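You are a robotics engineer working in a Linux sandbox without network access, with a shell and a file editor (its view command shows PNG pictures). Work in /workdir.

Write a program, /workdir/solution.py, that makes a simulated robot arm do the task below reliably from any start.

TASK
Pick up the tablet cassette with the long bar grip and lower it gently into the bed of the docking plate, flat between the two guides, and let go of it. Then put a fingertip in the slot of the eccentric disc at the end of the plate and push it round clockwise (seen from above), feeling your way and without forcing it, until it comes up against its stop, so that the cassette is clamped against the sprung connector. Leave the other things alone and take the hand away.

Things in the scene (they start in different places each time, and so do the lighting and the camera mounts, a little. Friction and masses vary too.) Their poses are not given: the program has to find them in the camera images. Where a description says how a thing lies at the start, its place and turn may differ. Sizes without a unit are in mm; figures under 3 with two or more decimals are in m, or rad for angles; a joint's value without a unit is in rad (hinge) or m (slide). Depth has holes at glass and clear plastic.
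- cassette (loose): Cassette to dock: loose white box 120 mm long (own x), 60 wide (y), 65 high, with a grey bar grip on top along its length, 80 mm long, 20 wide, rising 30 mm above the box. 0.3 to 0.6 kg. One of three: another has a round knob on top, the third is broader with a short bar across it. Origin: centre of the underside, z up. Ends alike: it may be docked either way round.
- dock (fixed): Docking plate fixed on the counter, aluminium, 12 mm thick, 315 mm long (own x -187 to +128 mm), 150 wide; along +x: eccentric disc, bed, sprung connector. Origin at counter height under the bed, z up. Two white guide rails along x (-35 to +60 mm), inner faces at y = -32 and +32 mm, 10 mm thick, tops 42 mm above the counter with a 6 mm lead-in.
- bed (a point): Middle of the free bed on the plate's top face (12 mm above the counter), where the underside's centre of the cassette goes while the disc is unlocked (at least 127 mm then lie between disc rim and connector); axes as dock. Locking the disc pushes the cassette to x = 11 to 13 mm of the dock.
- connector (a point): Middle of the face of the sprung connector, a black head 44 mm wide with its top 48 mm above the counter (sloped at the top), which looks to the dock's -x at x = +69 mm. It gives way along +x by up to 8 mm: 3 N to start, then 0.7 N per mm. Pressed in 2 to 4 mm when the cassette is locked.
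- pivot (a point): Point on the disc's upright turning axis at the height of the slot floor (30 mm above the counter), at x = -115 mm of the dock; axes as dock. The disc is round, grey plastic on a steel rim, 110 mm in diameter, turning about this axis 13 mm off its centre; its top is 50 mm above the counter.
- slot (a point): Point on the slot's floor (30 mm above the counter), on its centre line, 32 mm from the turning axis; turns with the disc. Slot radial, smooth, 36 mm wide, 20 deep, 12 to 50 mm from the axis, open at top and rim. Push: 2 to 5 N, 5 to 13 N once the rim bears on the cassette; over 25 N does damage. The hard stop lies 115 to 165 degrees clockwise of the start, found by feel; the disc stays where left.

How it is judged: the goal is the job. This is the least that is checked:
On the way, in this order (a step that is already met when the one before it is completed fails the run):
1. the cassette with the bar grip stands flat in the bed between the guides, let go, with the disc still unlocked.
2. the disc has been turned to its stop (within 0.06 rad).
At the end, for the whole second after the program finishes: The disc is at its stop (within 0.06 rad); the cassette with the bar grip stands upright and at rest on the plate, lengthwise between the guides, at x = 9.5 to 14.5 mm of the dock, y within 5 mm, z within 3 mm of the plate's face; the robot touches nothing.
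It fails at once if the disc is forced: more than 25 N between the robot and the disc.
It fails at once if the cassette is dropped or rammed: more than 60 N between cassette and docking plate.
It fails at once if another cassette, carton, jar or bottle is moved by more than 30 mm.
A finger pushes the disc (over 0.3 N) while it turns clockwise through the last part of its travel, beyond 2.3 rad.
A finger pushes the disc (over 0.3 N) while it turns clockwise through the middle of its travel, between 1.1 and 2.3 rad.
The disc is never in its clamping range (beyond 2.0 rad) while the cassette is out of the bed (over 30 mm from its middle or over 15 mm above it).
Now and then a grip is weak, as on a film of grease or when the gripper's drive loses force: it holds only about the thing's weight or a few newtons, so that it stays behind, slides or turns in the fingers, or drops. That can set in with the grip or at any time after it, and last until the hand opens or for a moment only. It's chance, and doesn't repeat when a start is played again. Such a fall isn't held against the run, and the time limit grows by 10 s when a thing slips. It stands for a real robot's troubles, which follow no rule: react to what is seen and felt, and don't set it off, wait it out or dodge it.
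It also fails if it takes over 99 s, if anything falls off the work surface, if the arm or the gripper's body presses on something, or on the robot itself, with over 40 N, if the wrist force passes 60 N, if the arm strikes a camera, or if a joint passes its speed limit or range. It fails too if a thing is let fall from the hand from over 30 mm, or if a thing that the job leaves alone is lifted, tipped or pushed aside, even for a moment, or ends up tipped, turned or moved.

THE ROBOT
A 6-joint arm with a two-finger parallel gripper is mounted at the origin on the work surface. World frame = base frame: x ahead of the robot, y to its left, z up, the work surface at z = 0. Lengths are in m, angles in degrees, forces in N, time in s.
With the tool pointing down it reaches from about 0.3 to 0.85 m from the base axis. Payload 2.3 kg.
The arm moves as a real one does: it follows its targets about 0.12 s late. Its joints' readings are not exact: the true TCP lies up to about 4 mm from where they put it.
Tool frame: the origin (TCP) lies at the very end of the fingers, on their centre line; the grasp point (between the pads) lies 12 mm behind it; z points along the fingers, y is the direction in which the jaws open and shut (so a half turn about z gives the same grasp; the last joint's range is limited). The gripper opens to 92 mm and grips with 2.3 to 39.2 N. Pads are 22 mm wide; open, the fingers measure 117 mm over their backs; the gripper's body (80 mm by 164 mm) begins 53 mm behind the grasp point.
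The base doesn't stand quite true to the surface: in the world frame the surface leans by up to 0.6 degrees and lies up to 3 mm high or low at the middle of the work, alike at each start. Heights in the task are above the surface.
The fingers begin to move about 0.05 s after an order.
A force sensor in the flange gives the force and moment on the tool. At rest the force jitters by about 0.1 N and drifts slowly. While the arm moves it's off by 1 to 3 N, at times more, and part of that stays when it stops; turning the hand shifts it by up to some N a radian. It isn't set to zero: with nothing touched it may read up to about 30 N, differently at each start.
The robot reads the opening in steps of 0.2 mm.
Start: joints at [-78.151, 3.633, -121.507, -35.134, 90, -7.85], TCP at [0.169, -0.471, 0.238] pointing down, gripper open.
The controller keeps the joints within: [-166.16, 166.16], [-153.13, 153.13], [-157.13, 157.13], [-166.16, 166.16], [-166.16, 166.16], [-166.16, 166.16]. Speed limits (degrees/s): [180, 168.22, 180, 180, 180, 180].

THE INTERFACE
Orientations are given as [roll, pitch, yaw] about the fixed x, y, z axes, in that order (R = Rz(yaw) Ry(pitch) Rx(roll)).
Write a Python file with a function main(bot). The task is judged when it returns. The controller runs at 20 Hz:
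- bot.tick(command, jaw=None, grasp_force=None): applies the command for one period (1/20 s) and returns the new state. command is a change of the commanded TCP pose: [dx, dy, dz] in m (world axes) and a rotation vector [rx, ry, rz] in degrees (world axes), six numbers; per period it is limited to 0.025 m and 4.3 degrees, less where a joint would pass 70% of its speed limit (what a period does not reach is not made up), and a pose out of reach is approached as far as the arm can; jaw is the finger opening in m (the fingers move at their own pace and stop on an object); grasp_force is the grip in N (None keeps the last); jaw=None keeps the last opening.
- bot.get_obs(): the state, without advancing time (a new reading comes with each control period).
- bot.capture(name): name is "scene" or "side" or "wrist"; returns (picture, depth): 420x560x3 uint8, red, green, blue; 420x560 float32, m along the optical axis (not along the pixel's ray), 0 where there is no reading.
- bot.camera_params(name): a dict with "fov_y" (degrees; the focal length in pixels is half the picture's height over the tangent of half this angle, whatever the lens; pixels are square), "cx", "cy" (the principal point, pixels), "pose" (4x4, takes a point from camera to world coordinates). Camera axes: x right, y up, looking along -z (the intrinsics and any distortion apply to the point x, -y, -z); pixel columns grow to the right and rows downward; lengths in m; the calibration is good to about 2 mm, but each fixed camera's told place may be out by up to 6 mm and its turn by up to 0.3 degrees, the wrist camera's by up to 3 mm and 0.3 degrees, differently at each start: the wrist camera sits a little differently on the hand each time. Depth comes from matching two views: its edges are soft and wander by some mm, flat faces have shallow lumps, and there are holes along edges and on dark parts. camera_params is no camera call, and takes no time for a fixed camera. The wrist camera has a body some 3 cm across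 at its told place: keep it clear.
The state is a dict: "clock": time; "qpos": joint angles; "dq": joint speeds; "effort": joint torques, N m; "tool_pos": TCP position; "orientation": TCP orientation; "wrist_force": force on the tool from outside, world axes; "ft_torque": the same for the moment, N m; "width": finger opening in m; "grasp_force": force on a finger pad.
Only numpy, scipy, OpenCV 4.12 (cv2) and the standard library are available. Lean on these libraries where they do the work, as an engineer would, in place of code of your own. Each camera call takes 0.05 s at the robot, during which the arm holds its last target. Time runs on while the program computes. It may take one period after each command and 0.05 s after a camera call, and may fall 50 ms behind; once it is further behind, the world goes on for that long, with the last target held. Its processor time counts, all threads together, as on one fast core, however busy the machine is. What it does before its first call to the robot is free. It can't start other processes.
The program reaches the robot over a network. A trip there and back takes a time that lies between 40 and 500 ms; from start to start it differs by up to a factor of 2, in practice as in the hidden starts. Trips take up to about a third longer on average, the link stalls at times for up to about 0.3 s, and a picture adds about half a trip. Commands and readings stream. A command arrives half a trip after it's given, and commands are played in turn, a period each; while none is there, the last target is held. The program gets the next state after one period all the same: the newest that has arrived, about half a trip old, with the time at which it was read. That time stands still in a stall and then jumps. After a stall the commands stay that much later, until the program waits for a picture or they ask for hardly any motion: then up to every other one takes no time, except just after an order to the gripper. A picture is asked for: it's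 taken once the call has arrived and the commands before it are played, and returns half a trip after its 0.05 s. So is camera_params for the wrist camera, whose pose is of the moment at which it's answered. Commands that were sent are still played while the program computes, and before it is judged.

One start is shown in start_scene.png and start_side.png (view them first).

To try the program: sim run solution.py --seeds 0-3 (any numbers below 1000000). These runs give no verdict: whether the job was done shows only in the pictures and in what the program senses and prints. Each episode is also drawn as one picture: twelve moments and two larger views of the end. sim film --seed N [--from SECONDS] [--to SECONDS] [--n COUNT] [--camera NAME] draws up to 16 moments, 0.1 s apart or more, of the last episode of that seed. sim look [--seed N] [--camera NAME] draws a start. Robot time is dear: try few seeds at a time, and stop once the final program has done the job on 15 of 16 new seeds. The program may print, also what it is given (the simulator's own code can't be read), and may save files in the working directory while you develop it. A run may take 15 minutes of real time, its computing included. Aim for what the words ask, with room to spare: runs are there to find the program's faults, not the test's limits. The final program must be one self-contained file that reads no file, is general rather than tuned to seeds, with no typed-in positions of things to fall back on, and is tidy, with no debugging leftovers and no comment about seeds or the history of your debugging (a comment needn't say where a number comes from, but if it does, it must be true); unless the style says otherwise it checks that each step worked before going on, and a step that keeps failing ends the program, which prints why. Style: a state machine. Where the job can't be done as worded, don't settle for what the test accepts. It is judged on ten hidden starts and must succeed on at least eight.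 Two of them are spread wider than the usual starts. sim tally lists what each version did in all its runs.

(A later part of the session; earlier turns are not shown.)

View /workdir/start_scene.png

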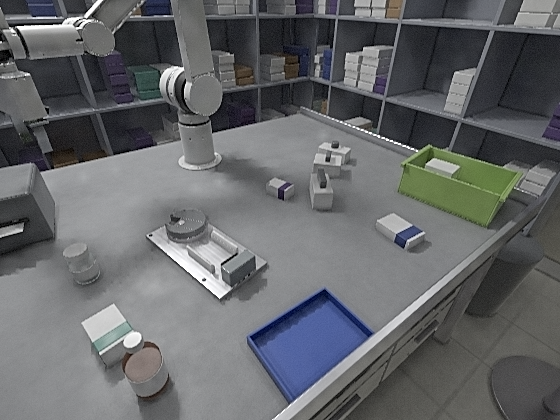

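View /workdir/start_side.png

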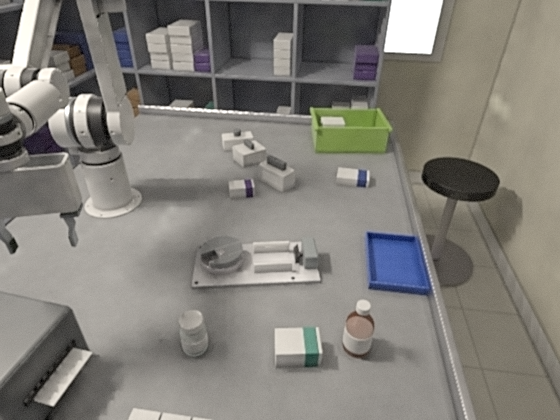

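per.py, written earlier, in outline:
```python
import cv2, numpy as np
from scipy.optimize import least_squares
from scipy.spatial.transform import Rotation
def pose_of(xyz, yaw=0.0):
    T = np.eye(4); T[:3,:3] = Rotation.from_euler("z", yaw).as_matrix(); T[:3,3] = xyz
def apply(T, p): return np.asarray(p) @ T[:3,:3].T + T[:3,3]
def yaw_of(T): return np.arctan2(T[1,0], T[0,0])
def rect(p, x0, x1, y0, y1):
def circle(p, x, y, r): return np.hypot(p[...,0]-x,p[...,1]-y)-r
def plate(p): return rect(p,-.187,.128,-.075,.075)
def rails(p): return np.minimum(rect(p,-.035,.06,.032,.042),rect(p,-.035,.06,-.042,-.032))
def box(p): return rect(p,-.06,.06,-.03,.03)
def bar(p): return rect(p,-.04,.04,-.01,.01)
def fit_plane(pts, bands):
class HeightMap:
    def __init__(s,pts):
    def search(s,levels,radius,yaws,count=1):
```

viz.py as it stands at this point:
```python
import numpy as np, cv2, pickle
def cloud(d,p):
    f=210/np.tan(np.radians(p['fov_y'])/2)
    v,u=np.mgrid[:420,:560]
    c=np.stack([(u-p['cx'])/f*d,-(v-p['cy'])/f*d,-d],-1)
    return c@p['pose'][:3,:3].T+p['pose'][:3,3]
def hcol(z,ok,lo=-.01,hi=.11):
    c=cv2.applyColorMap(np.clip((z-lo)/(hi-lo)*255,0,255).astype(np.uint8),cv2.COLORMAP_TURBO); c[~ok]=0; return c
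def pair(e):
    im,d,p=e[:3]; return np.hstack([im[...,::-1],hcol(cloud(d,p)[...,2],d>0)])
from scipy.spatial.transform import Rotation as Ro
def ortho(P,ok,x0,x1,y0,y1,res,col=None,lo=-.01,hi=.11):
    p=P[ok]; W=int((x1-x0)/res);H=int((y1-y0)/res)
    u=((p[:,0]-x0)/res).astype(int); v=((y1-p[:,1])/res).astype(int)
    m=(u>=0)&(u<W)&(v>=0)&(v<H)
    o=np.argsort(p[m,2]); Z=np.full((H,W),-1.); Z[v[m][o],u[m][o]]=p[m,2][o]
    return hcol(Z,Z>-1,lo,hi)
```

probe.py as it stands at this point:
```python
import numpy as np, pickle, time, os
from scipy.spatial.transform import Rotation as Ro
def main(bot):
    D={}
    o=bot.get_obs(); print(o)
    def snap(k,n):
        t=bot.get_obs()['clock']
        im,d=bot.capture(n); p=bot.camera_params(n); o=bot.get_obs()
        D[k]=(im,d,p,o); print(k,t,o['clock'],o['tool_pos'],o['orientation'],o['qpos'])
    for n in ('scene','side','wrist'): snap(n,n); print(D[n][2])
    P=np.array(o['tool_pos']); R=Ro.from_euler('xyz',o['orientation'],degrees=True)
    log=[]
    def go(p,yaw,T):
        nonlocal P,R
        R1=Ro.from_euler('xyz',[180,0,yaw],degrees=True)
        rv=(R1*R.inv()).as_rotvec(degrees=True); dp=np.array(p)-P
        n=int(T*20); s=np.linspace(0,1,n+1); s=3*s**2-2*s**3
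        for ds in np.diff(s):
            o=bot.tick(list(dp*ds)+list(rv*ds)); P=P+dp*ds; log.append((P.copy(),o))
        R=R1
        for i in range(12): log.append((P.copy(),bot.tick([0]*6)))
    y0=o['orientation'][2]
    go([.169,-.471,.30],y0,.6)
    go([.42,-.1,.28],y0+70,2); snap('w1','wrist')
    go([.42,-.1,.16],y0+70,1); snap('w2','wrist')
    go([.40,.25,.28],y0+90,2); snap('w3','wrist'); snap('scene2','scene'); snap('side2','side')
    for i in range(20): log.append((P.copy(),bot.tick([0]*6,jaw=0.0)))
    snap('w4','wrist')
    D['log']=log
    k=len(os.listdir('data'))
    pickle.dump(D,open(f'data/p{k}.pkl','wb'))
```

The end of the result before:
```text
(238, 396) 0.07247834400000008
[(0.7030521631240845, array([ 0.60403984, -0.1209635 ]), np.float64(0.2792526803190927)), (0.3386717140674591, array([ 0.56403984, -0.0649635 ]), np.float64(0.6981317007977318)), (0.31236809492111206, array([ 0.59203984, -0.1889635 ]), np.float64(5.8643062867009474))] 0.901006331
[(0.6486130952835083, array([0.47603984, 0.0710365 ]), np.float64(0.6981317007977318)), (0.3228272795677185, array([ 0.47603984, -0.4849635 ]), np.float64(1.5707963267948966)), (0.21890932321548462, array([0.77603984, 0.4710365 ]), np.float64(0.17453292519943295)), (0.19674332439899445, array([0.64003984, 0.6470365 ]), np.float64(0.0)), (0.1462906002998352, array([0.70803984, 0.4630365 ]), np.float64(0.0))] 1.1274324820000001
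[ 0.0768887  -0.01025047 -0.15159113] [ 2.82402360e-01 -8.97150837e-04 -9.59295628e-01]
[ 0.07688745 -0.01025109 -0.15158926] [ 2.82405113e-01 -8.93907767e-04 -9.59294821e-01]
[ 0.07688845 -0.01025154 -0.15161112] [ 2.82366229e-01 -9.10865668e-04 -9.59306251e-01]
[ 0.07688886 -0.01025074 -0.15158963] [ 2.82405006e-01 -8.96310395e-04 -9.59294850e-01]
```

```bash
cd /workdir; cat > probe.py <<'E'
import numpy as np, pickle, time, os, sys
sys.path.insert(0,'/workdir')
from per import *; from viz import cloud
from scipy.spatial.transform import Rotation as Ro
def main(bot):
    D={}
    o=bot.get_obs()
    def snap(k,n):
        t=bot.get_obs()['clock']
        im,d=bot.capture(n); p=bot.camera_params(n); o=bot.get_obs()
        D[k]=(im,d,p,o); print(k,t,o['clock'],o['tool_pos'],o['orientation'])
    for n in ('scene','side','wrist'): snap(n,n)
    H=survey([cloud(*D[k][1:3])[D[k][1]>0] for k in ('scene','side')])
    dk=H.search(DOCK_LEVELS,.23,np.radians(np.arange(0,360,6)),3); cs=H.search(CASSETTE_LEVELS,.1,np.radians(np.arange(-90,90,10)),5)
    print(dk,cs)
    P=np.array(o['tool_pos']); R=Ro.from_euler('xyz',o['orientation'],degrees=True)
    log=[]
    def go(p,yaw,T,jaw=None):
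        nonlocal P,R
        R1=Ro.from_euler('xyz',[np.pi,0,yaw])
        rv=(R1*R.inv()).as_rotvec(degrees=True); dp=np.array(p)-P
        n=int(T*20); s=np.linspace(0,1,n+1); s=3*s**2-2*s**3
        for ds in np.diff(s):
            o=bot.tick(list(dp*ds)+list(rv*ds),jaw=jaw); P=P+dp*ds; log.append((P.copy(),o))
        R=R1
        for i in range(12): log.append((P.copy(),bot.tick([0]*6)))
    go([.169,-.471,.30],np.radians(-70),.6)
    _,c,cy=cs[0]; _,d,dy=dk[0]
    go([*c,.25],cy,3); snap('c1','wrist')
    go([*c,.14],cy,1); snap('c2','wrist')
    go([*d,.26],dy,2); snap('d1','wrist')
    go([*d,.18],dy,1); snap('d2','wrist')
    go([*d,.03],dy,1.5,jaw=0)
    def push(u,step):
        nonlocal P
        f0=np.mean([bot.tick([0]*6)['wrist_force'] for i in range(6)],0); L=[]
        for i in range(160):
            o=bot.tick(list(u*step)+[0]*3); P=P+u*step; L.append((P.copy(),o,f0))
            if -(o['wrist_force']-f0)@u>12: break
        for i in range(25): L.append((P.copy(),bot.tick([0]*6),f0))
        for i in range(20):
            o=bot.tick(list(-u*.0004)+[0]*3); P=P-u*.0004; L.append((P.copy(),o,f0))
        return L
    D['pz']=push(np.array([0,0,-1.]),.00025)
    D['py']=push(np.array([-np.sin(dy),np.cos(dy),0]),.00025)
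    go([*d,.2],dy,1.5)
    D['log']=log
    k=len(os.listdir('data'))
    pickle.dump(D,open(f'data/p{k}.pkl','wb'))
E
sim run probe.py --seeds 2; python3 -c "
from viz import *
np.set_printoptions(suppress=True,linewidth=200)
D=pickle.load(open('data/p1.pkl','rb'))
cv2.imwrite('m.png',np.vstack([np.hstack([pair(D[a]),pair(D[b])]) for a,b in (('c1','c2'),('d1','d2'))]))
for k in ('pz','py'):
  L=D[k]
  for P,o,f in L[:-70:4]+L[-70::2]: print(k,o['clock'],np.round(P*1e3,2),np.round((o['tool_pos']-P)*1000,2),np.round(o['wrist_force']-f,2))
"
```

View /workdir/m.png

```text
seed 2: ran (33.09 s, 1.34 s of it while the program computed)
  peaks (forces smoothed over 0.04 s; joint_speed as a share of its limit): {'wrist_N': 53.53, 'joint_speed': 0.44}
  printed:
    scene 0.0 0.1167 [ 0.16844095 -0.47022308  0.23766752] [-1.79983060e+02  1.18790808e-01 -7.03017491e+01]
    side 0.1167 0.2667 [ 0.168441   -0.47022313  0.23766694] [-1.79983254e+02  1.18857168e-01 -7.03017189e+01]
    wrist 0.2667 0.4917 [ 0.16844164 -0.470223    0.23766719] [-1.79983142e+02  1.18841236e-01 -7.03016680e+01]
    [(0.7553446292877197, array([ 0.60000421, -0.22311829]), np.float64(5.969026041820607)), (0.3411779999732971, array([ 0.60400421, -0.15511829]), np.float64(0.20943951023931956)), (0.2831677794456482, array([ 0.66800421, -0.23911829]), np.float64(6.073745796940266))] [(0.5653272271156311, array([0.61200421, 0.34888171]), np.float64(-1.2217304763960306)), (0.30243557691574097, array([ 0.50800421, -0.44311829]), np.float64(-1.5707963267948966)), (0.2732278108596802, array([ 0.43600421, -0.65911829]), np.float64(0.0)), (0.19731980562210083, array([0.75200421, 0.47688171]), np.float64(0.17453292519943295)), (0.1666770577430725, array([0.64400421, 0.65688171]), np.float64(0.0))]
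    c1 6.6333 6.8583 [0.61195235 0.34847768 0.250889  ] [ 1.79993420e+02 -1.11720550e-01 -6.99899236e+01]
    c2 8.4583 8.6917 [0.6121713  0.34839993 0.14109031] [-1.79992227e+02 -1.10597087e-01 -7.00030647e+01]
    d1 11.2917 11.5167 [ 0.60002443 -0.22363059  0.26074307] [ 1.79978892e+02 -1.09574184e-01 -1.80030992e+01]
    d2 13.1167 13.3417 [ 0.60016969 -0.22362114  0.18088619] [ 1.79984092e+02 -1.24813164e-01 -1.79989759e+01]
seed 2 drawn, picture: /workdir/pics/film_2_2.png
1 run
pz 15.7917 [ 600.   -223.12   29.75] [ 0.09 -0.46  1.1 ] [-0.03 -0.2   0.07]
pz 15.9917 [ 600.   -223.12   28.75] [ 0.39 -0.62  2.39] [-0.09 -0.23  0.14]
pz 16.1917 [ 600.   -223.12   27.75] [ 0.36 -0.6   2.4 ] [0.58 0.03 0.23]
pz 16.3917 [ 600.   -223.12   26.75] [ 0.11 -0.47  1.77] [ 0.54 -0.72  0.18]
pz 16.5917 [ 600.   -223.12   25.75] [ 0.13 -0.49  1.79] [ 0.86 -0.37  0.14]
pz 16.7917 [ 600.   -223.12   24.75] [ 0.11 -0.47  1.75] [ 0.71 -0.65 -0.25]
pz 16.9917 [ 600.   -223.12   23.75] [ 0.11 -0.47  1.74] [ 0.65 -0.73  0.04]
pz 17.1917 [ 600.   -223.12   22.75] [ 0.11 -0.47  1.74] [ 0.35 -0.65 -0.17]
pz 17.3917 [ 600.   -223.12   21.75] [ 0.1  -0.47  1.73] [ 0.4  -0.38 -0.13]
pz 17.5917 [ 600.   -223.12   20.75] [ 0.1  -0.47  1.73] [ 1.   -0.53 -0.44]
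pz 17.7917 [ 600.   -223.12   19.75] [ 0.1  -0.47  1.73] [ 0.29 -0.63 -0.09]
pz 17.9917 [ 600.   -223.12   18.75] [ 0.1  -0.47  1.73] [ 0.15 -0.49  0.06]
pz 18.1917 [ 600.   -223.12   17.75] [ 0.1  -0.47  1.73] [ 1.08 -0.58  0.1 ]
pz 18.3917 [ 600.   -223.12   16.75] [ 0.1  -0.47  1.73] [ 0.44  0.1  -0.03]
pz 18.5917 [ 600.   -223.12   15.75] [ 0.1  -0.47  1.73] [ 0.46 -0.09  0.08]
pz 18.7917 [ 600.   -223.12   14.75] [ 0.1  -0.47  1.73] [0.49 0.03 0.45]
pz 18.9667 [ 600.   -223.12   13.75] [ 0.1  -0.47  1.86] [ 0.65  0.42 -0.04]
pz 19.1917 [ 600.   -223.12   12.75] [ 0.04 -0.44  1.92] [ 0.43  0.04 -0.06]
pz 19.2417 [ 600.   -223.12   12.5 ] [ 0.05 -0.45  2.17] [ 0.28 -0.25  0.34]
pz 19.3417 [ 600.   -223.12   12.  ] [ 0.13 -0.48  2.66] [ 0.63 -0.19 -0.02]
pz 19.4417 [ 600.   -223.12   11.5 ] [ 0.16 -0.5   2.72] [ 0.93 -0.27 -0.41]
pz 19.5417 [ 600.   -223.12   11.  ] [ 0.14 -0.49  2.59] [ 0.6   0.42 -0.26]
pz 19.6417 [ 600.   -223.12   10.5 ] [ 0.08 -0.46  2.5 ] [ 0.32 -0.02 -0.43]
pz 19.7417 [ 600.   -223.12   10.  ] [ 0.08 -0.46  2.52] [ 0.08 -0.2  -0.12]
pz 19.8417 [ 600.   -223.12    9.5 ] [ 0.1  -0.47  2.56] [ 0.4  -0.4   0.07]
pz 19.9417 [ 600.   -223.12    9.  ] [ 0.11 -0.48  2.57] [ 0.48  0.34 -0.37]
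pz 20.0417 [ 600.   -223.12    8.5 ] [ 0.1  -0.47  2.57] [ 0.51 -0.14 -0.28]
pz 20.1417 [ 600.   -223.12    8.  ] [ 0.1  -0.47  2.56] [ 0.77 -0.04 -0.29]
pz 20.2417 [ 600.   -223.12    7.5 ] [ 0.1  -0.47  2.56] [ 0.24 -0.24 -0.58]
pz 20.3417 [ 600.   -223.12    7.  ] [ 0.12 -0.48  2.6 ] [-2.35  0.37  3.49]
pz 20.4417 [ 600.   -223.12    6.5 ] [ 0.18 -0.51  3.05] [-11.48   5.    12.58]
pz 20.5417 [ 600.   -223.12    6.5 ] [ 0.21 -0.53  3.01] [-18.81   8.63  20.25]
pz 20.6417 [ 600.   -223.12    6.5 ] [ 0.24 -0.54  2.98] [-27.74  12.67  29.04]
pz 20.7417 [ 600.   -223.12    6.5 ] [ 0.26 -0.55  2.95] [-34.27  15.01  36.24]
pz 20.8417 [ 600.   -223.12    6.5 ] [ 0.27 -0.55  2.95] [-34.68  14.99  36.79]
pz 20.9417 [ 600.   -223.12    6.5 ] [ 0.27 -0.55  2.95] [-34.98  15.23  36.61]
pz 21.0417 [ 600.   -223.12    6.5 ] [ 0.26 -0.55  2.95] [-34.85  15.4   36.8 ]
pz 21.1417 [ 600.   -223.12    6.5 ] [ 0.27 -0.55  2.95] [-34.72  15.47  36.47]
pz 21.2417 [ 600.   -223.12    6.5 ] [ 0.26 -0.55  2.95] [-34.86  15.25  36.87]
pz 21.3417 [ 600.   -223.12    6.5 ] [ 0.27 -0.55  2.95] [-34.82  15.07  36.8 ]
pz 21.4417 [ 600.   -223.12    6.5 ] [ 0.27 -0.55  2.95] [-34.8   15.09  36.44]
pz 21.5417 [ 600.   -223.12    6.5 ] [ 0.27 -0.55  2.95] [-34.46  15.57  36.82]
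pz 21.6417 [ 600.   -223.12    6.5 ] [ 0.26 -0.55  2.95] [-34.43  15.27  36.75]
pz 21.7417 [ 600.   -223.12    6.9 ] [ 0.26 -0.55  2.55] [-34.78  15.15  36.54]
pz 21.8417 [ 600.   -223.12    7.7 ] [ 0.27 -0.55  1.75] [-34.58  15.01  36.78]
pz 21.9417 [ 600.   -223.12    8.5 ] [ 0.26 -0.55  0.95] [-34.56  15.06  36.6 ]
pz 22.0417 [ 600.   -223.12    9.3 ] [ 0.25 -0.54  0.21] [-23.62  10.2   22.  ]
pz 22.1417 [ 600.   -223.12   10.1 ] [ 0.19 -0.51 -0.54] [-12.24   5.38  11.11]
pz 22.2417 [ 600.   -223.12   10.9 ] [ 0.27 -0.57 -1.19] [ 0.8  -0.46 -0.64]
pz 22.3417 [ 600.   -223.12   11.7 ] [ 0.08 -0.47 -1.62] [ 0.82 -0.55 -0.43]
pz 22.4417 [ 600.   -223.12   12.5 ] [ 0.34 -0.54 -1.11] [ 0.07 -1.34 -0.77]
pz 22.5417 [ 600.   -223.12   13.3 ] [ 0.59 -0.64 -0.6 ] [ 0.27 -1.3  -0.64]
pz 22.6417 [ 600.   -223.12   14.1 ] [ 0.74 -0.69 -0.39] [ 0.31 -0.85 -0.33]
py 23.0417 [ 600.08 -222.88   14.5 ] [ 0.24 -0.69  1.03] [0.19 0.48 0.06]
py 23.2417 [ 600.39 -221.93   14.5 ] [-0.15 -1.59  0.96] [-0.1   0.33  0.13]
py 23.4417 [ 600.7  -220.98   14.5 ] [-0.45 -2.17  0.87] [-0.19  0.01  0.58]
py 23.6417 [ 601.01 -220.03   14.5 ] [-0.33 -1.71  0.81] [0.07 0.16 0.03]
py 23.8417 [ 601.32 -219.08   14.5 ] [-0.29 -1.5   0.75] [-0.1  -0.18  0.7 ]
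py 24.0417 [ 601.63 -218.13   14.5 ] [-0.3  -1.44  0.7 ] [-0.29  0.06  0.47]
py 24.2417 [ 601.94 -217.17   14.5 ] [-0.33 -1.42  0.66] [0.3  0.39 0.67]
py 24.4417 [ 602.24 -216.22   14.5 ] [-0.36 -1.42  0.61] [ 0.38 -0.1   0.42]
py 24.6417 [ 602.55 -215.27   14.5 ] [-0.39 -1.43  0.57] [ 0.31 -0.26  0.81]
py 24.8417 [ 602.86 -214.32   14.5 ] [-0.42 -1.42  0.53] [0.01 0.07 0.47]
py 25.0417 [ 603.17 -213.37   14.5 ] [-0.33 -1.46  0.6 ] [0.21 0.25 0.41]
py 25.2417 [ 603.48 -212.42   14.5 ] [-0.31 -1.47  0.63] [ 0.59 -0.05  0.22]
py 25.4417 [ 603.79 -211.47   14.5 ] [-0.24 -1.5   0.8 ] [0.02 0.21 0.08]
py 25.6417 [ 604.1  -210.52   14.5 ] [-0.24 -1.5   0.78] [-0.1   0.08  0.4 ]
py 25.8417 [ 604.41 -209.57   14.5 ] [-0.25 -1.5   0.77] [0.25 0.2  0.09]
py 26.0417 [ 604.72 -208.61   14.5 ] [-0.25 -1.49  0.75] [0.15 0.03 0.24]
py 26.1417 [ 604.87 -208.14   14.5 ] [-0.26 -1.49  0.74] [ 0.02 -0.12  0.25]
py 26.2417 [ 605.03 -207.66   14.5 ] [-0.26 -1.49  0.74] [ 0.51 -0.19  0.18]
py 26.3417 [ 605.18 -207.19   14.5 ] [-0.23 -1.5   0.81] [ 0.1  -0.49 -0.21]
py 26.4417 [ 605.33 -206.71   14.5 ] [-0.22 -1.51  0.84] [ 0.15 -0.17  0.24]
py 26.5417 [ 605.49 -206.24   14.5 ] [-0.23 -1.5   0.83] [-0.24 -0.44 -0.35]
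py 26.6417 [ 605.64 -205.76   14.5 ] [-0.24 -1.5   0.81] [ 0.39 -0.62  0.  ]
py 26.7417 [ 605.8  -205.29   14.5 ] [-0.33 -1.75  0.82] [-0.6  -2.88  0.11]
py 26.8417 [ 605.95 -204.81   14.5 ] [-0.47 -2.18  0.83] [-1.47 -4.34 -0.42]
py 26.9417 [ 606.11 -204.33   14.5 ] [-0.62 -2.61  0.84] [-2.55 -6.37 -0.68]
py 27.0417 [ 606.26 -203.86   14.5 ] [-0.78 -3.06  0.84] [-2.54 -7.64 -0.67]
py 27.1417 [ 606.42 -203.38   14.5 ] [-0.94 -3.52  0.85] [-2.74 -8.94 -1.02]
py 27.2417 [ 606.57 -202.91   14.5 ] [-1.09 -3.99  0.87] [ -3.29 -10.31  -1.49]
py 27.3417 [ 606.73 -202.43   14.5 ] [-1.25 -4.45  0.87] [ -3.33 -11.82  -1.46]
py 27.4417 [ 606.73 -202.43   14.5 ] [-1.26 -4.43  0.88] [ -3.65 -13.38  -1.63]
py 27.5417 [ 606.73 -202.43   14.5 ] [-1.26 -4.43  0.89] [ -4.01 -14.15  -1.74]
py 27.6417 [ 606.73 -202.43   14.5 ] [-1.26 -4.43  0.9 ] [ -3.83 -14.1   -1.65]
py 27.7417 [ 606.73 -202.43   14.5 ] [-1.26 -4.43  0.89] [ -3.93 -14.09  -1.59]
py 27.8417 [ 606.73 -202.43   14.5 ] [-1.26 -4.43  0.9 ] [ -4.07 -13.99  -2.19]
py 27.9417 [ 606.73 -202.43   14.5 ] [-1.26 -4.43  0.9 ] [ -4.04 -14.27  -1.92]
py 28.0417 [ 606.73 -202.43   14.5 ] [-1.26 -4.43  0.9 ] [ -3.88 -14.46  -1.85]
py 28.1417 [ 606.73 -202.43   14.5 ] [-1.26 -4.43  0.9 ] [ -4.04 -14.08  -1.66]
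py 28.2417 [ 606.73 -202.43   14.5 ] [-1.26 -4.43  0.9 ] [ -4.25 -14.15  -1.75]
py 28.3417 [ 606.73 -202.43   14.5 ] [-1.26 -4.43  0.89] [ -3.89 -14.4   -1.7 ]
py 28.4417 [ 606.73 -202.43   14.5 ] [-1.26 -4.43  0.9 ] [ -4.26 -14.05  -2.04]
py 28.5417 [ 606.73 -202.43   14.5 ] [-1.26 -4.43  0.9 ] [ -3.76 -14.16  -1.85]
py 28.6417 [ 606.6  -202.81   14.5 ] [-1.14 -4.05  0.9 ] [ -3.75 -14.41  -1.71]
py 28.7417 [ 606.35 -203.57   14.5 ] [-0.89 -3.29  0.89] [ -3.79 -14.11  -1.48]
py 28.8417 [ 606.11 -204.33   14.5 ] [-0.64 -2.53  0.9 ] [ -3.77 -14.47  -1.61]
py 28.9417 [ 605.86 -205.1    14.5 ] [-0.39 -1.76  0.9 ] [ -3.98 -13.96  -2.11]
py 29.0417 [ 605.61 -205.86   14.5 ] [-0.15 -1.04  0.9 ] [ -2.98 -11.65  -1.58]
py 29.1417 [ 605.37 -206.62   14.5 ] [ 0.11 -0.3   0.89] [-2.86 -9.64 -1.51]
py 29.2417 [ 605.12 -207.38   14.5 ] [0.37 0.43 0.88] [-2.79 -7.18 -0.97]
py 29.3417 [ 604.87 -208.14   14.5 ] [0.63 1.15 0.87] [-1.82 -4.85 -1.04]
py 29.4417 [ 604.62 -208.9    14.5 ] [0.87 1.88 0.85] [-1.13 -2.96  0.15]
py 29.5417 [ 604.38 -209.66   14.5 ] [1.1  2.45 0.86] [-0.13  0.29  0.37]
```

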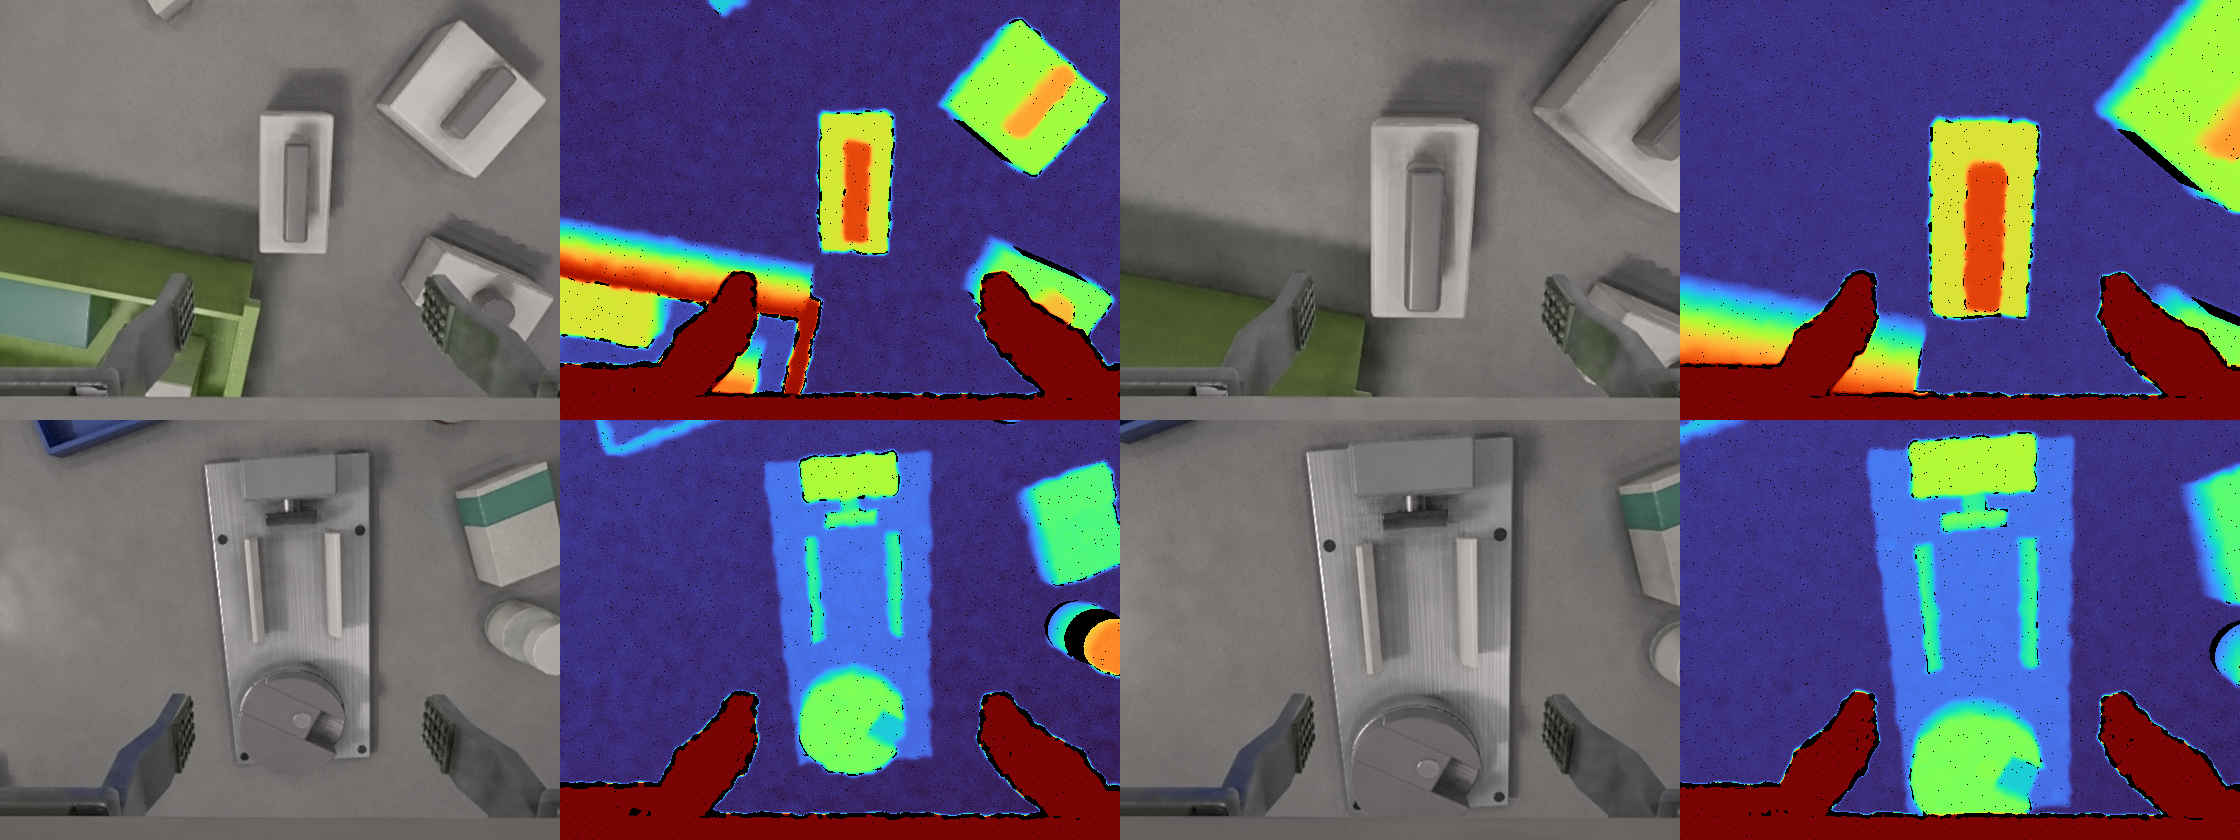

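```bash
cd /workdir; cat >> per.py <<'E'
from scipy import ndimage
class View:
    def __init__(s, depth, lens, pose):
        f=depth.shape[0]/2/np.tan(np.radians(lens["fov_y"])/2)
        v,u=np.indices(depth.shape)
        s.valid=depth>0
        gap,(i,j)=ndimage.distance_transform_edt(~s.valid,return_indices=True)
        s.usable=gap<=3
        s.rays=np.dstack([(u-lens["cx"])/f,(lens["cy"]-v)/f,-np.ones(u.shape)]).astype(np.float32)
        s.depth=cv2.medianBlur(depth[i,j],3); s.pose=pose
    def points(s,frame):
        T=(np.linalg.inv(frame)@s.pose).astype(np.float32)
        return cv2.transform(s.rays*s.depth[...,None],T[:3])
    def outline(s,frame,top,cut):
        T=np.linalg.inv(frame)@s.pose
        z=s.points(frame)[...,2]
        rays=[]
        for a,b in ((np.s_[1:],np.s_[:-1]),(np.s_[:,1:],np.s_[:,:-1])):
            m=((z[a]>cut)!=(z[b]>cut))&(np.maximum(z[a],z[b])<top+.008)&s.usable[a]&s.usable[b]
            rays.append((s.rays[a][m]+s.rays[b][m])/2)
        rays=np.vstack(rays)@T[:3,:3].T
        return np.stack([T[:2,3]+rays[:,:2]*(h-T[2,3])/rays[:,2:] for h in (top,cut)])
def into(p,x,y,yaw):
    c,s=np.cos(yaw),np.sin(yaw)
    return (p-[x,y])@np.array([[c,-s],[s,c]])
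def level(view,frame,h,region,bands):
    p=view.points(frame)[::2,::2][view.valid[::2,::2]]
    p=p[region(p)]-[0,0,h]
    a,b,c=fit_plane(p,bands)
    T=np.eye(4); T[:3,:3]=Rotation.from_rotvec([np.arctan(b),-np.arctan(a),0]).as_matrix()
    T[:3,3]=[0,0,h+c]-T[:3,2]*h
    return frame@T
def align(view,frame,parts,gate):
    edges=[]
    for shape,top,cut in parts:
        e=view.outline(frame,top,cut); edges.append(e[:,np.abs(shape(e).min(0))<gate])
    def res(v):
        return np.concatenate([shape(into(e,*v[:3])).min(0)-g for (shape,_,_),e,g in zip(parts,edges,v[3:])]+[v[3:]])
    r=least_squares(res,np.zeros(3+len(parts)),loss="cauchy",f_scale=.0015,x_scale=[1,1,15]+[1]*len(parts),max_nfev=15)
    print('   ',[e.shape[1] for e in edges],np.round(r.x*1e3,1),np.median(abs(r.fun))*1e3,(abs(r.fun)<.002).mean())
    return frame@pose_of([r.x[0],r.x[1],0],r.x[2])
def fit_cassette(view,T):
    for gate in (.012,.005):
        T=level(view,T,.065,lambda p:(box(p)<-.004)&(bar(p)>.005),(.015,.006,.003))
        T=align(view,T,[(box,.065,.052),(bar,.095,.080)],gate)
    return T
def fit_dock(view,T):
    for gate in (.015,.005):
        T=level(view,T,.012,lambda p:plate(p)<-.005,(.008,.004,.003))
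        T=align(view,T,[(plate,.012,.006),(rails,.042,.027)],gate)
    return T
def disc_shape(p,slot,ecc,px=-.115,py=0):
    return np.maximum(circle(p,px+.013*np.cos(ecc),py+.013*np.sin(ecc),.055),-rect(into(p,px,py,slot),.012,.1,-.018,.018))
def fit_disc(view,T):
    e=view.outline(T,.05,.04); e=e[:,circle(e[0],-.115,0,.075)<0]
    A=np.radians(np.arange(0,360,10))
    sc=[(np.minimum(abs(disc_shape(e[0,::3],a,a-np.radians(120))),.004).mean(),a) for a in A]
    a=min(sc)[1]
    r=least_squares(lambda v:disc_shape(e,v[0],v[1],v[3],v[4]).min(0)-v[2],[a,a-np.radians(120),0,-.115,0],loss='cauchy',f_scale=.0015,x_scale=[30,70,1,1,1])
    print('disc free',np.degrees(r.x[:2]),r.x[2:]*1e3,np.median(abs(r.fun))*1e3)
    r=least_squares(lambda v:disc_shape(e,v[0],v[1]).min(0)-v[2],[a,a-np.radians(120),0],loss='cauchy',f_scale=.0015,x_scale=[30,70,1])
    print('disc',np.degrees(r.x[:2]),r.x[2:]*1e3,np.median(abs(r.fun))*1e3)
    return r.x[:2]
E
cat >> viz.py <<'E'
def overlay(im,p,items,S=3):
    im=cv2.resize(im[...,::-1],None,fx=S,fy=S,interpolation=cv2.INTER_CUBIC); f=210/np.tan(np.radians(p['fov_y'])/2)
    g=np.stack(np.mgrid[-.2:.2:.0004,-.1:.1:.0004],-1).reshape(-1,2)
    for T,shape,h in items:
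        q=g[abs(shape(g))<.0002][::4]; q=np.c_[q,np.full(len(q),h),np.ones(len(q))]@(np.linalg.inv(p['pose'])@T).T
        u=(q[:,0]/-q[:,2]*f+p['cx']+.5)*S-.5; v=(q[:,1]/q[:,2]*f+p['cy']+.5)*S-.5
        for a,b in zip(u,v): cv2.circle(im,(int(round(a)),int(round(b))),0,(0,0,255),-1)
    return im
E
cat > t2.py <<'E'
from viz import *; from per import *; import time
np.set_printoptions(suppress=True,precision=2)
D=pickle.load(open('data/p1.pkl','rb')); ims=[]
def show(k,T): print(k,T[:3,3]*1e3,Rotation.from_matrix(T[:3,:3]).as_euler('xyz',degrees=True))
for k in ('c1','c2'):
    im,d,p,o=D[k]; t=time.process_time(); V=View(d,p,p['pose']); T=fit_cassette(V,pose_of([.612,.349,0],-1.22)); print(time.process_time()-t); show(k,T)
    ims.append(overlay(im,p,[(T,box,.065),(T,bar,.095)])[:,550:1200])
    P=V.points(np.eye(4)); 
    if k=='c1': print('bin',np.percentile(P[270:390,200:260,2],[90,97,99]), 'others',np.percentile(P[60:140,440:520,2],[30,95]))
for k in ('d1','d2'):
    im,d,p,o=D[k]; t=time.process_time(); V=View(d,p,p['pose']); T=fit_dock(V,pose_of([.6,-.223,0],5.969)); a,e=fit_disc(V,T); print(time.process_time()-t); show(k,T)
    ims.append(overlay(im,p,[(T,plate,.012),(T,rails,.042),(T,lambda q:disc_shape(q,a,e),.05),(T,lambda q:rect(q,.069,.08,-.022,.022),.042)])[:,550:1200])
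    P=V.points(T); m=(P[...,2]>.052)&(plate(P)<0)&(P[...,0]>0); print('housing',np.percentile(P[m],[1,50,99],axis=0)*1e3)
cv2.imwrite('m.png',np.hstack(ims))
for f,ks in (('p0',('wrist','w1','w3','w4')),('p1',('wrist','c1','d1'))):
  D=pickle.load(open(f'data/{f}.pkl','rb'))
  for k in ks:
    im,d,p,o=D[k]; R=Ro.from_euler('xyz',o['orientation'],degrees=True).as_matrix(); T=((cloud(d,p)-o['tool_pos'])@R)[d>0]*1e3
    m=(T[:,2]<-8)&(T[:,2]>-40)&(abs(T[:,0])<16)&(abs(T[:,1])<65)&(T[:,0]>6)
    L=T[m&(T[:,1]<0)];Rr=T[m&(T[:,1]>0)]
    print(f,k,np.median(L,0),np.median(Rr,0), (L.mean(0)+Rr.mean(0))/2, R.T@(p['pose'][:3,3]-o['tool_pos'])*1e3)
    if k=='w4':
      for y in range(-70,71,10):
        q=T[(abs(T[:,1]-y)<5)&(T[:,2]<-20)]; print(y,np.percentile(q[:,2],[50,90,97]),np.percentile(q[:,0],[10,50,90]))
E
python3 t2.py
```

View /workdir/m.png

```text
    [480, 292] [  3.1  -4.3 -16.3  -0.8  -0.2] 0.5297360264297181 0.9883720930232558
    [480, 294] [-0.   0.1 -0.9 -0.8 -0.3] 0.5523684631294958 0.9845360824742269
0.04702304299999993
c1 [608.89 344.72  -5.6 ] [ -0.12   0.05 -70.89]
bin [0.1  0.1  0.11] others [0.05 0.07]
    [692, 418] [  3.3  -3.4 -19.4  -0.8  -0.2] 0.43937369072950383 1.0
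    [692, 416] [ 0.   0.   0.2 -0.8 -0.3] 0.42064087382076565 1.0
0.03883712500000014
c2 [609.75 344.75  -4.25] [ -0.15   0.03 -71.  ]
    [929, 544] [-0.2 -6.3 62.2  0.1  0.1] 0.7646768343997286 0.8379661016949153
    [1015, 518] [ 0.  -0.1  3.3  0.   0.1] 0.800690677495443 0.8703583061889251
disc free [242.95 116.65] [  -1.6  -118.58   -1.39] 0.8976279517919411
disc [239.71 133.48] [-1.42] 1.0821402699529026
0.05811587699999987
d1 [ 597.92 -229.08   -5.57] [  0.18  -0.29 -14.25]
housing [[  0.59 -52.76  55.29]
 [ 21.88  20.05 339.43]
 [119.81  72.52 356.52]]
    [1207, 694] [-0.5 -6.2 60.9 -0.  -0.1] 0.7326761445974272 0.8029427220178665
    [1126, 670] [-0.2 -0.1  3.  -0.1 -0.1] 0.6025120733827092 0.9193548387096774
disc free [240.02 127.75] [  -0.63 -117.18   -0.83] 0.5950862963448593
disc [237.61 136.73] [-0.64] 0.871115602434844
0.22504255100000004
d2 [ 597.46 -228.86   -5.03] [  0.12  -0.29 -14.34]
housing [[  0.6  -53.11  54.77]
 [ 22.55  16.39 253.28]
 [121.47  72.32 276.09]]
p0 wrist [  9.15 -51.16 -26.69] [  9.12  48.98 -26.85] [  8.74  -1.   -26.27] [  76.89  -10.25 -151.59]
p0 w1 [  9.25 -50.92 -26.41] [  8.87  48.82 -26.07] [  8.74  -0.93 -25.96] [  76.89  -10.25 -151.59]
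p0 w3 [  9.24 -51.01 -26.37] [  8.96  49.03 -26.1 ] [  8.76  -0.94 -25.93] [  76.89  -10.25 -151.59]
p0 w4 [  9.44  -6.09 -24.87] [  9.38   4.24 -28.83] [  9.14  -0.76 -26.24] [  76.89  -10.25 -151.59]
-70 [-71.68 -54.78 -51.34] [-3.32 10.21 17.22]
-60 [-88.51 -83.6  -76.05] [19.75 22.06 22.67]
-50 [-89.26 -86.02 -79.92] [21.32 22.22 22.84]
-40 [-88.94 -83.35 -62.52] [19.62 21.98 22.68]
-30 [-86.5  -73.67 -70.05] [17.35 21.59 22.62]
-20 [-84.48 -73.57 -69.9 ] [17.25 20.96 22.65]
-10 [-74.35 -36.52 -26.14] [ 9.01 17.23 22.37]
0 [-57.53 -23.52 -21.51] [-4.51 10.18 22.48]
10 [-74.88 -40.27 -32.11] [ 8.23 17.44 22.34]
20 [-85.08 -73.46 -70.32] [17.4  21.15 22.69]
30 [-87.63 -73.52 -69.24] [17.23 21.85 22.74]
40 [-88.42 -78.93 -59.25] [16.28 22.09 22.75]
50 [-64.62 -40.39 -31.85] [-9.69  4.48 16.53]
60 [-44.93 -40.59 -36.97] [-13.78 -11.71   0.27]
70 [-49.08 -44.14 -36.3 ] [-12.38  -8.29  -6.28]
p1 wrist [  8.17 -49.25 -26.68] [  7.62  52.28 -27.08] [  7.75   1.5  -26.02] [  76.89  -10.25 -151.59]
p1 c1 [  8.09 -49.26 -27.05] [  7.56  52.43 -26.6 ] [  7.69   1.6  -25.98] [  76.89  -10.25 -151.59]
p1 d1 [  8.06 -49.33 -27.34] [  7.63  52.31 -27.17] [  7.7    1.47 -26.07] [  76.89  -10.25 -151.59]
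```

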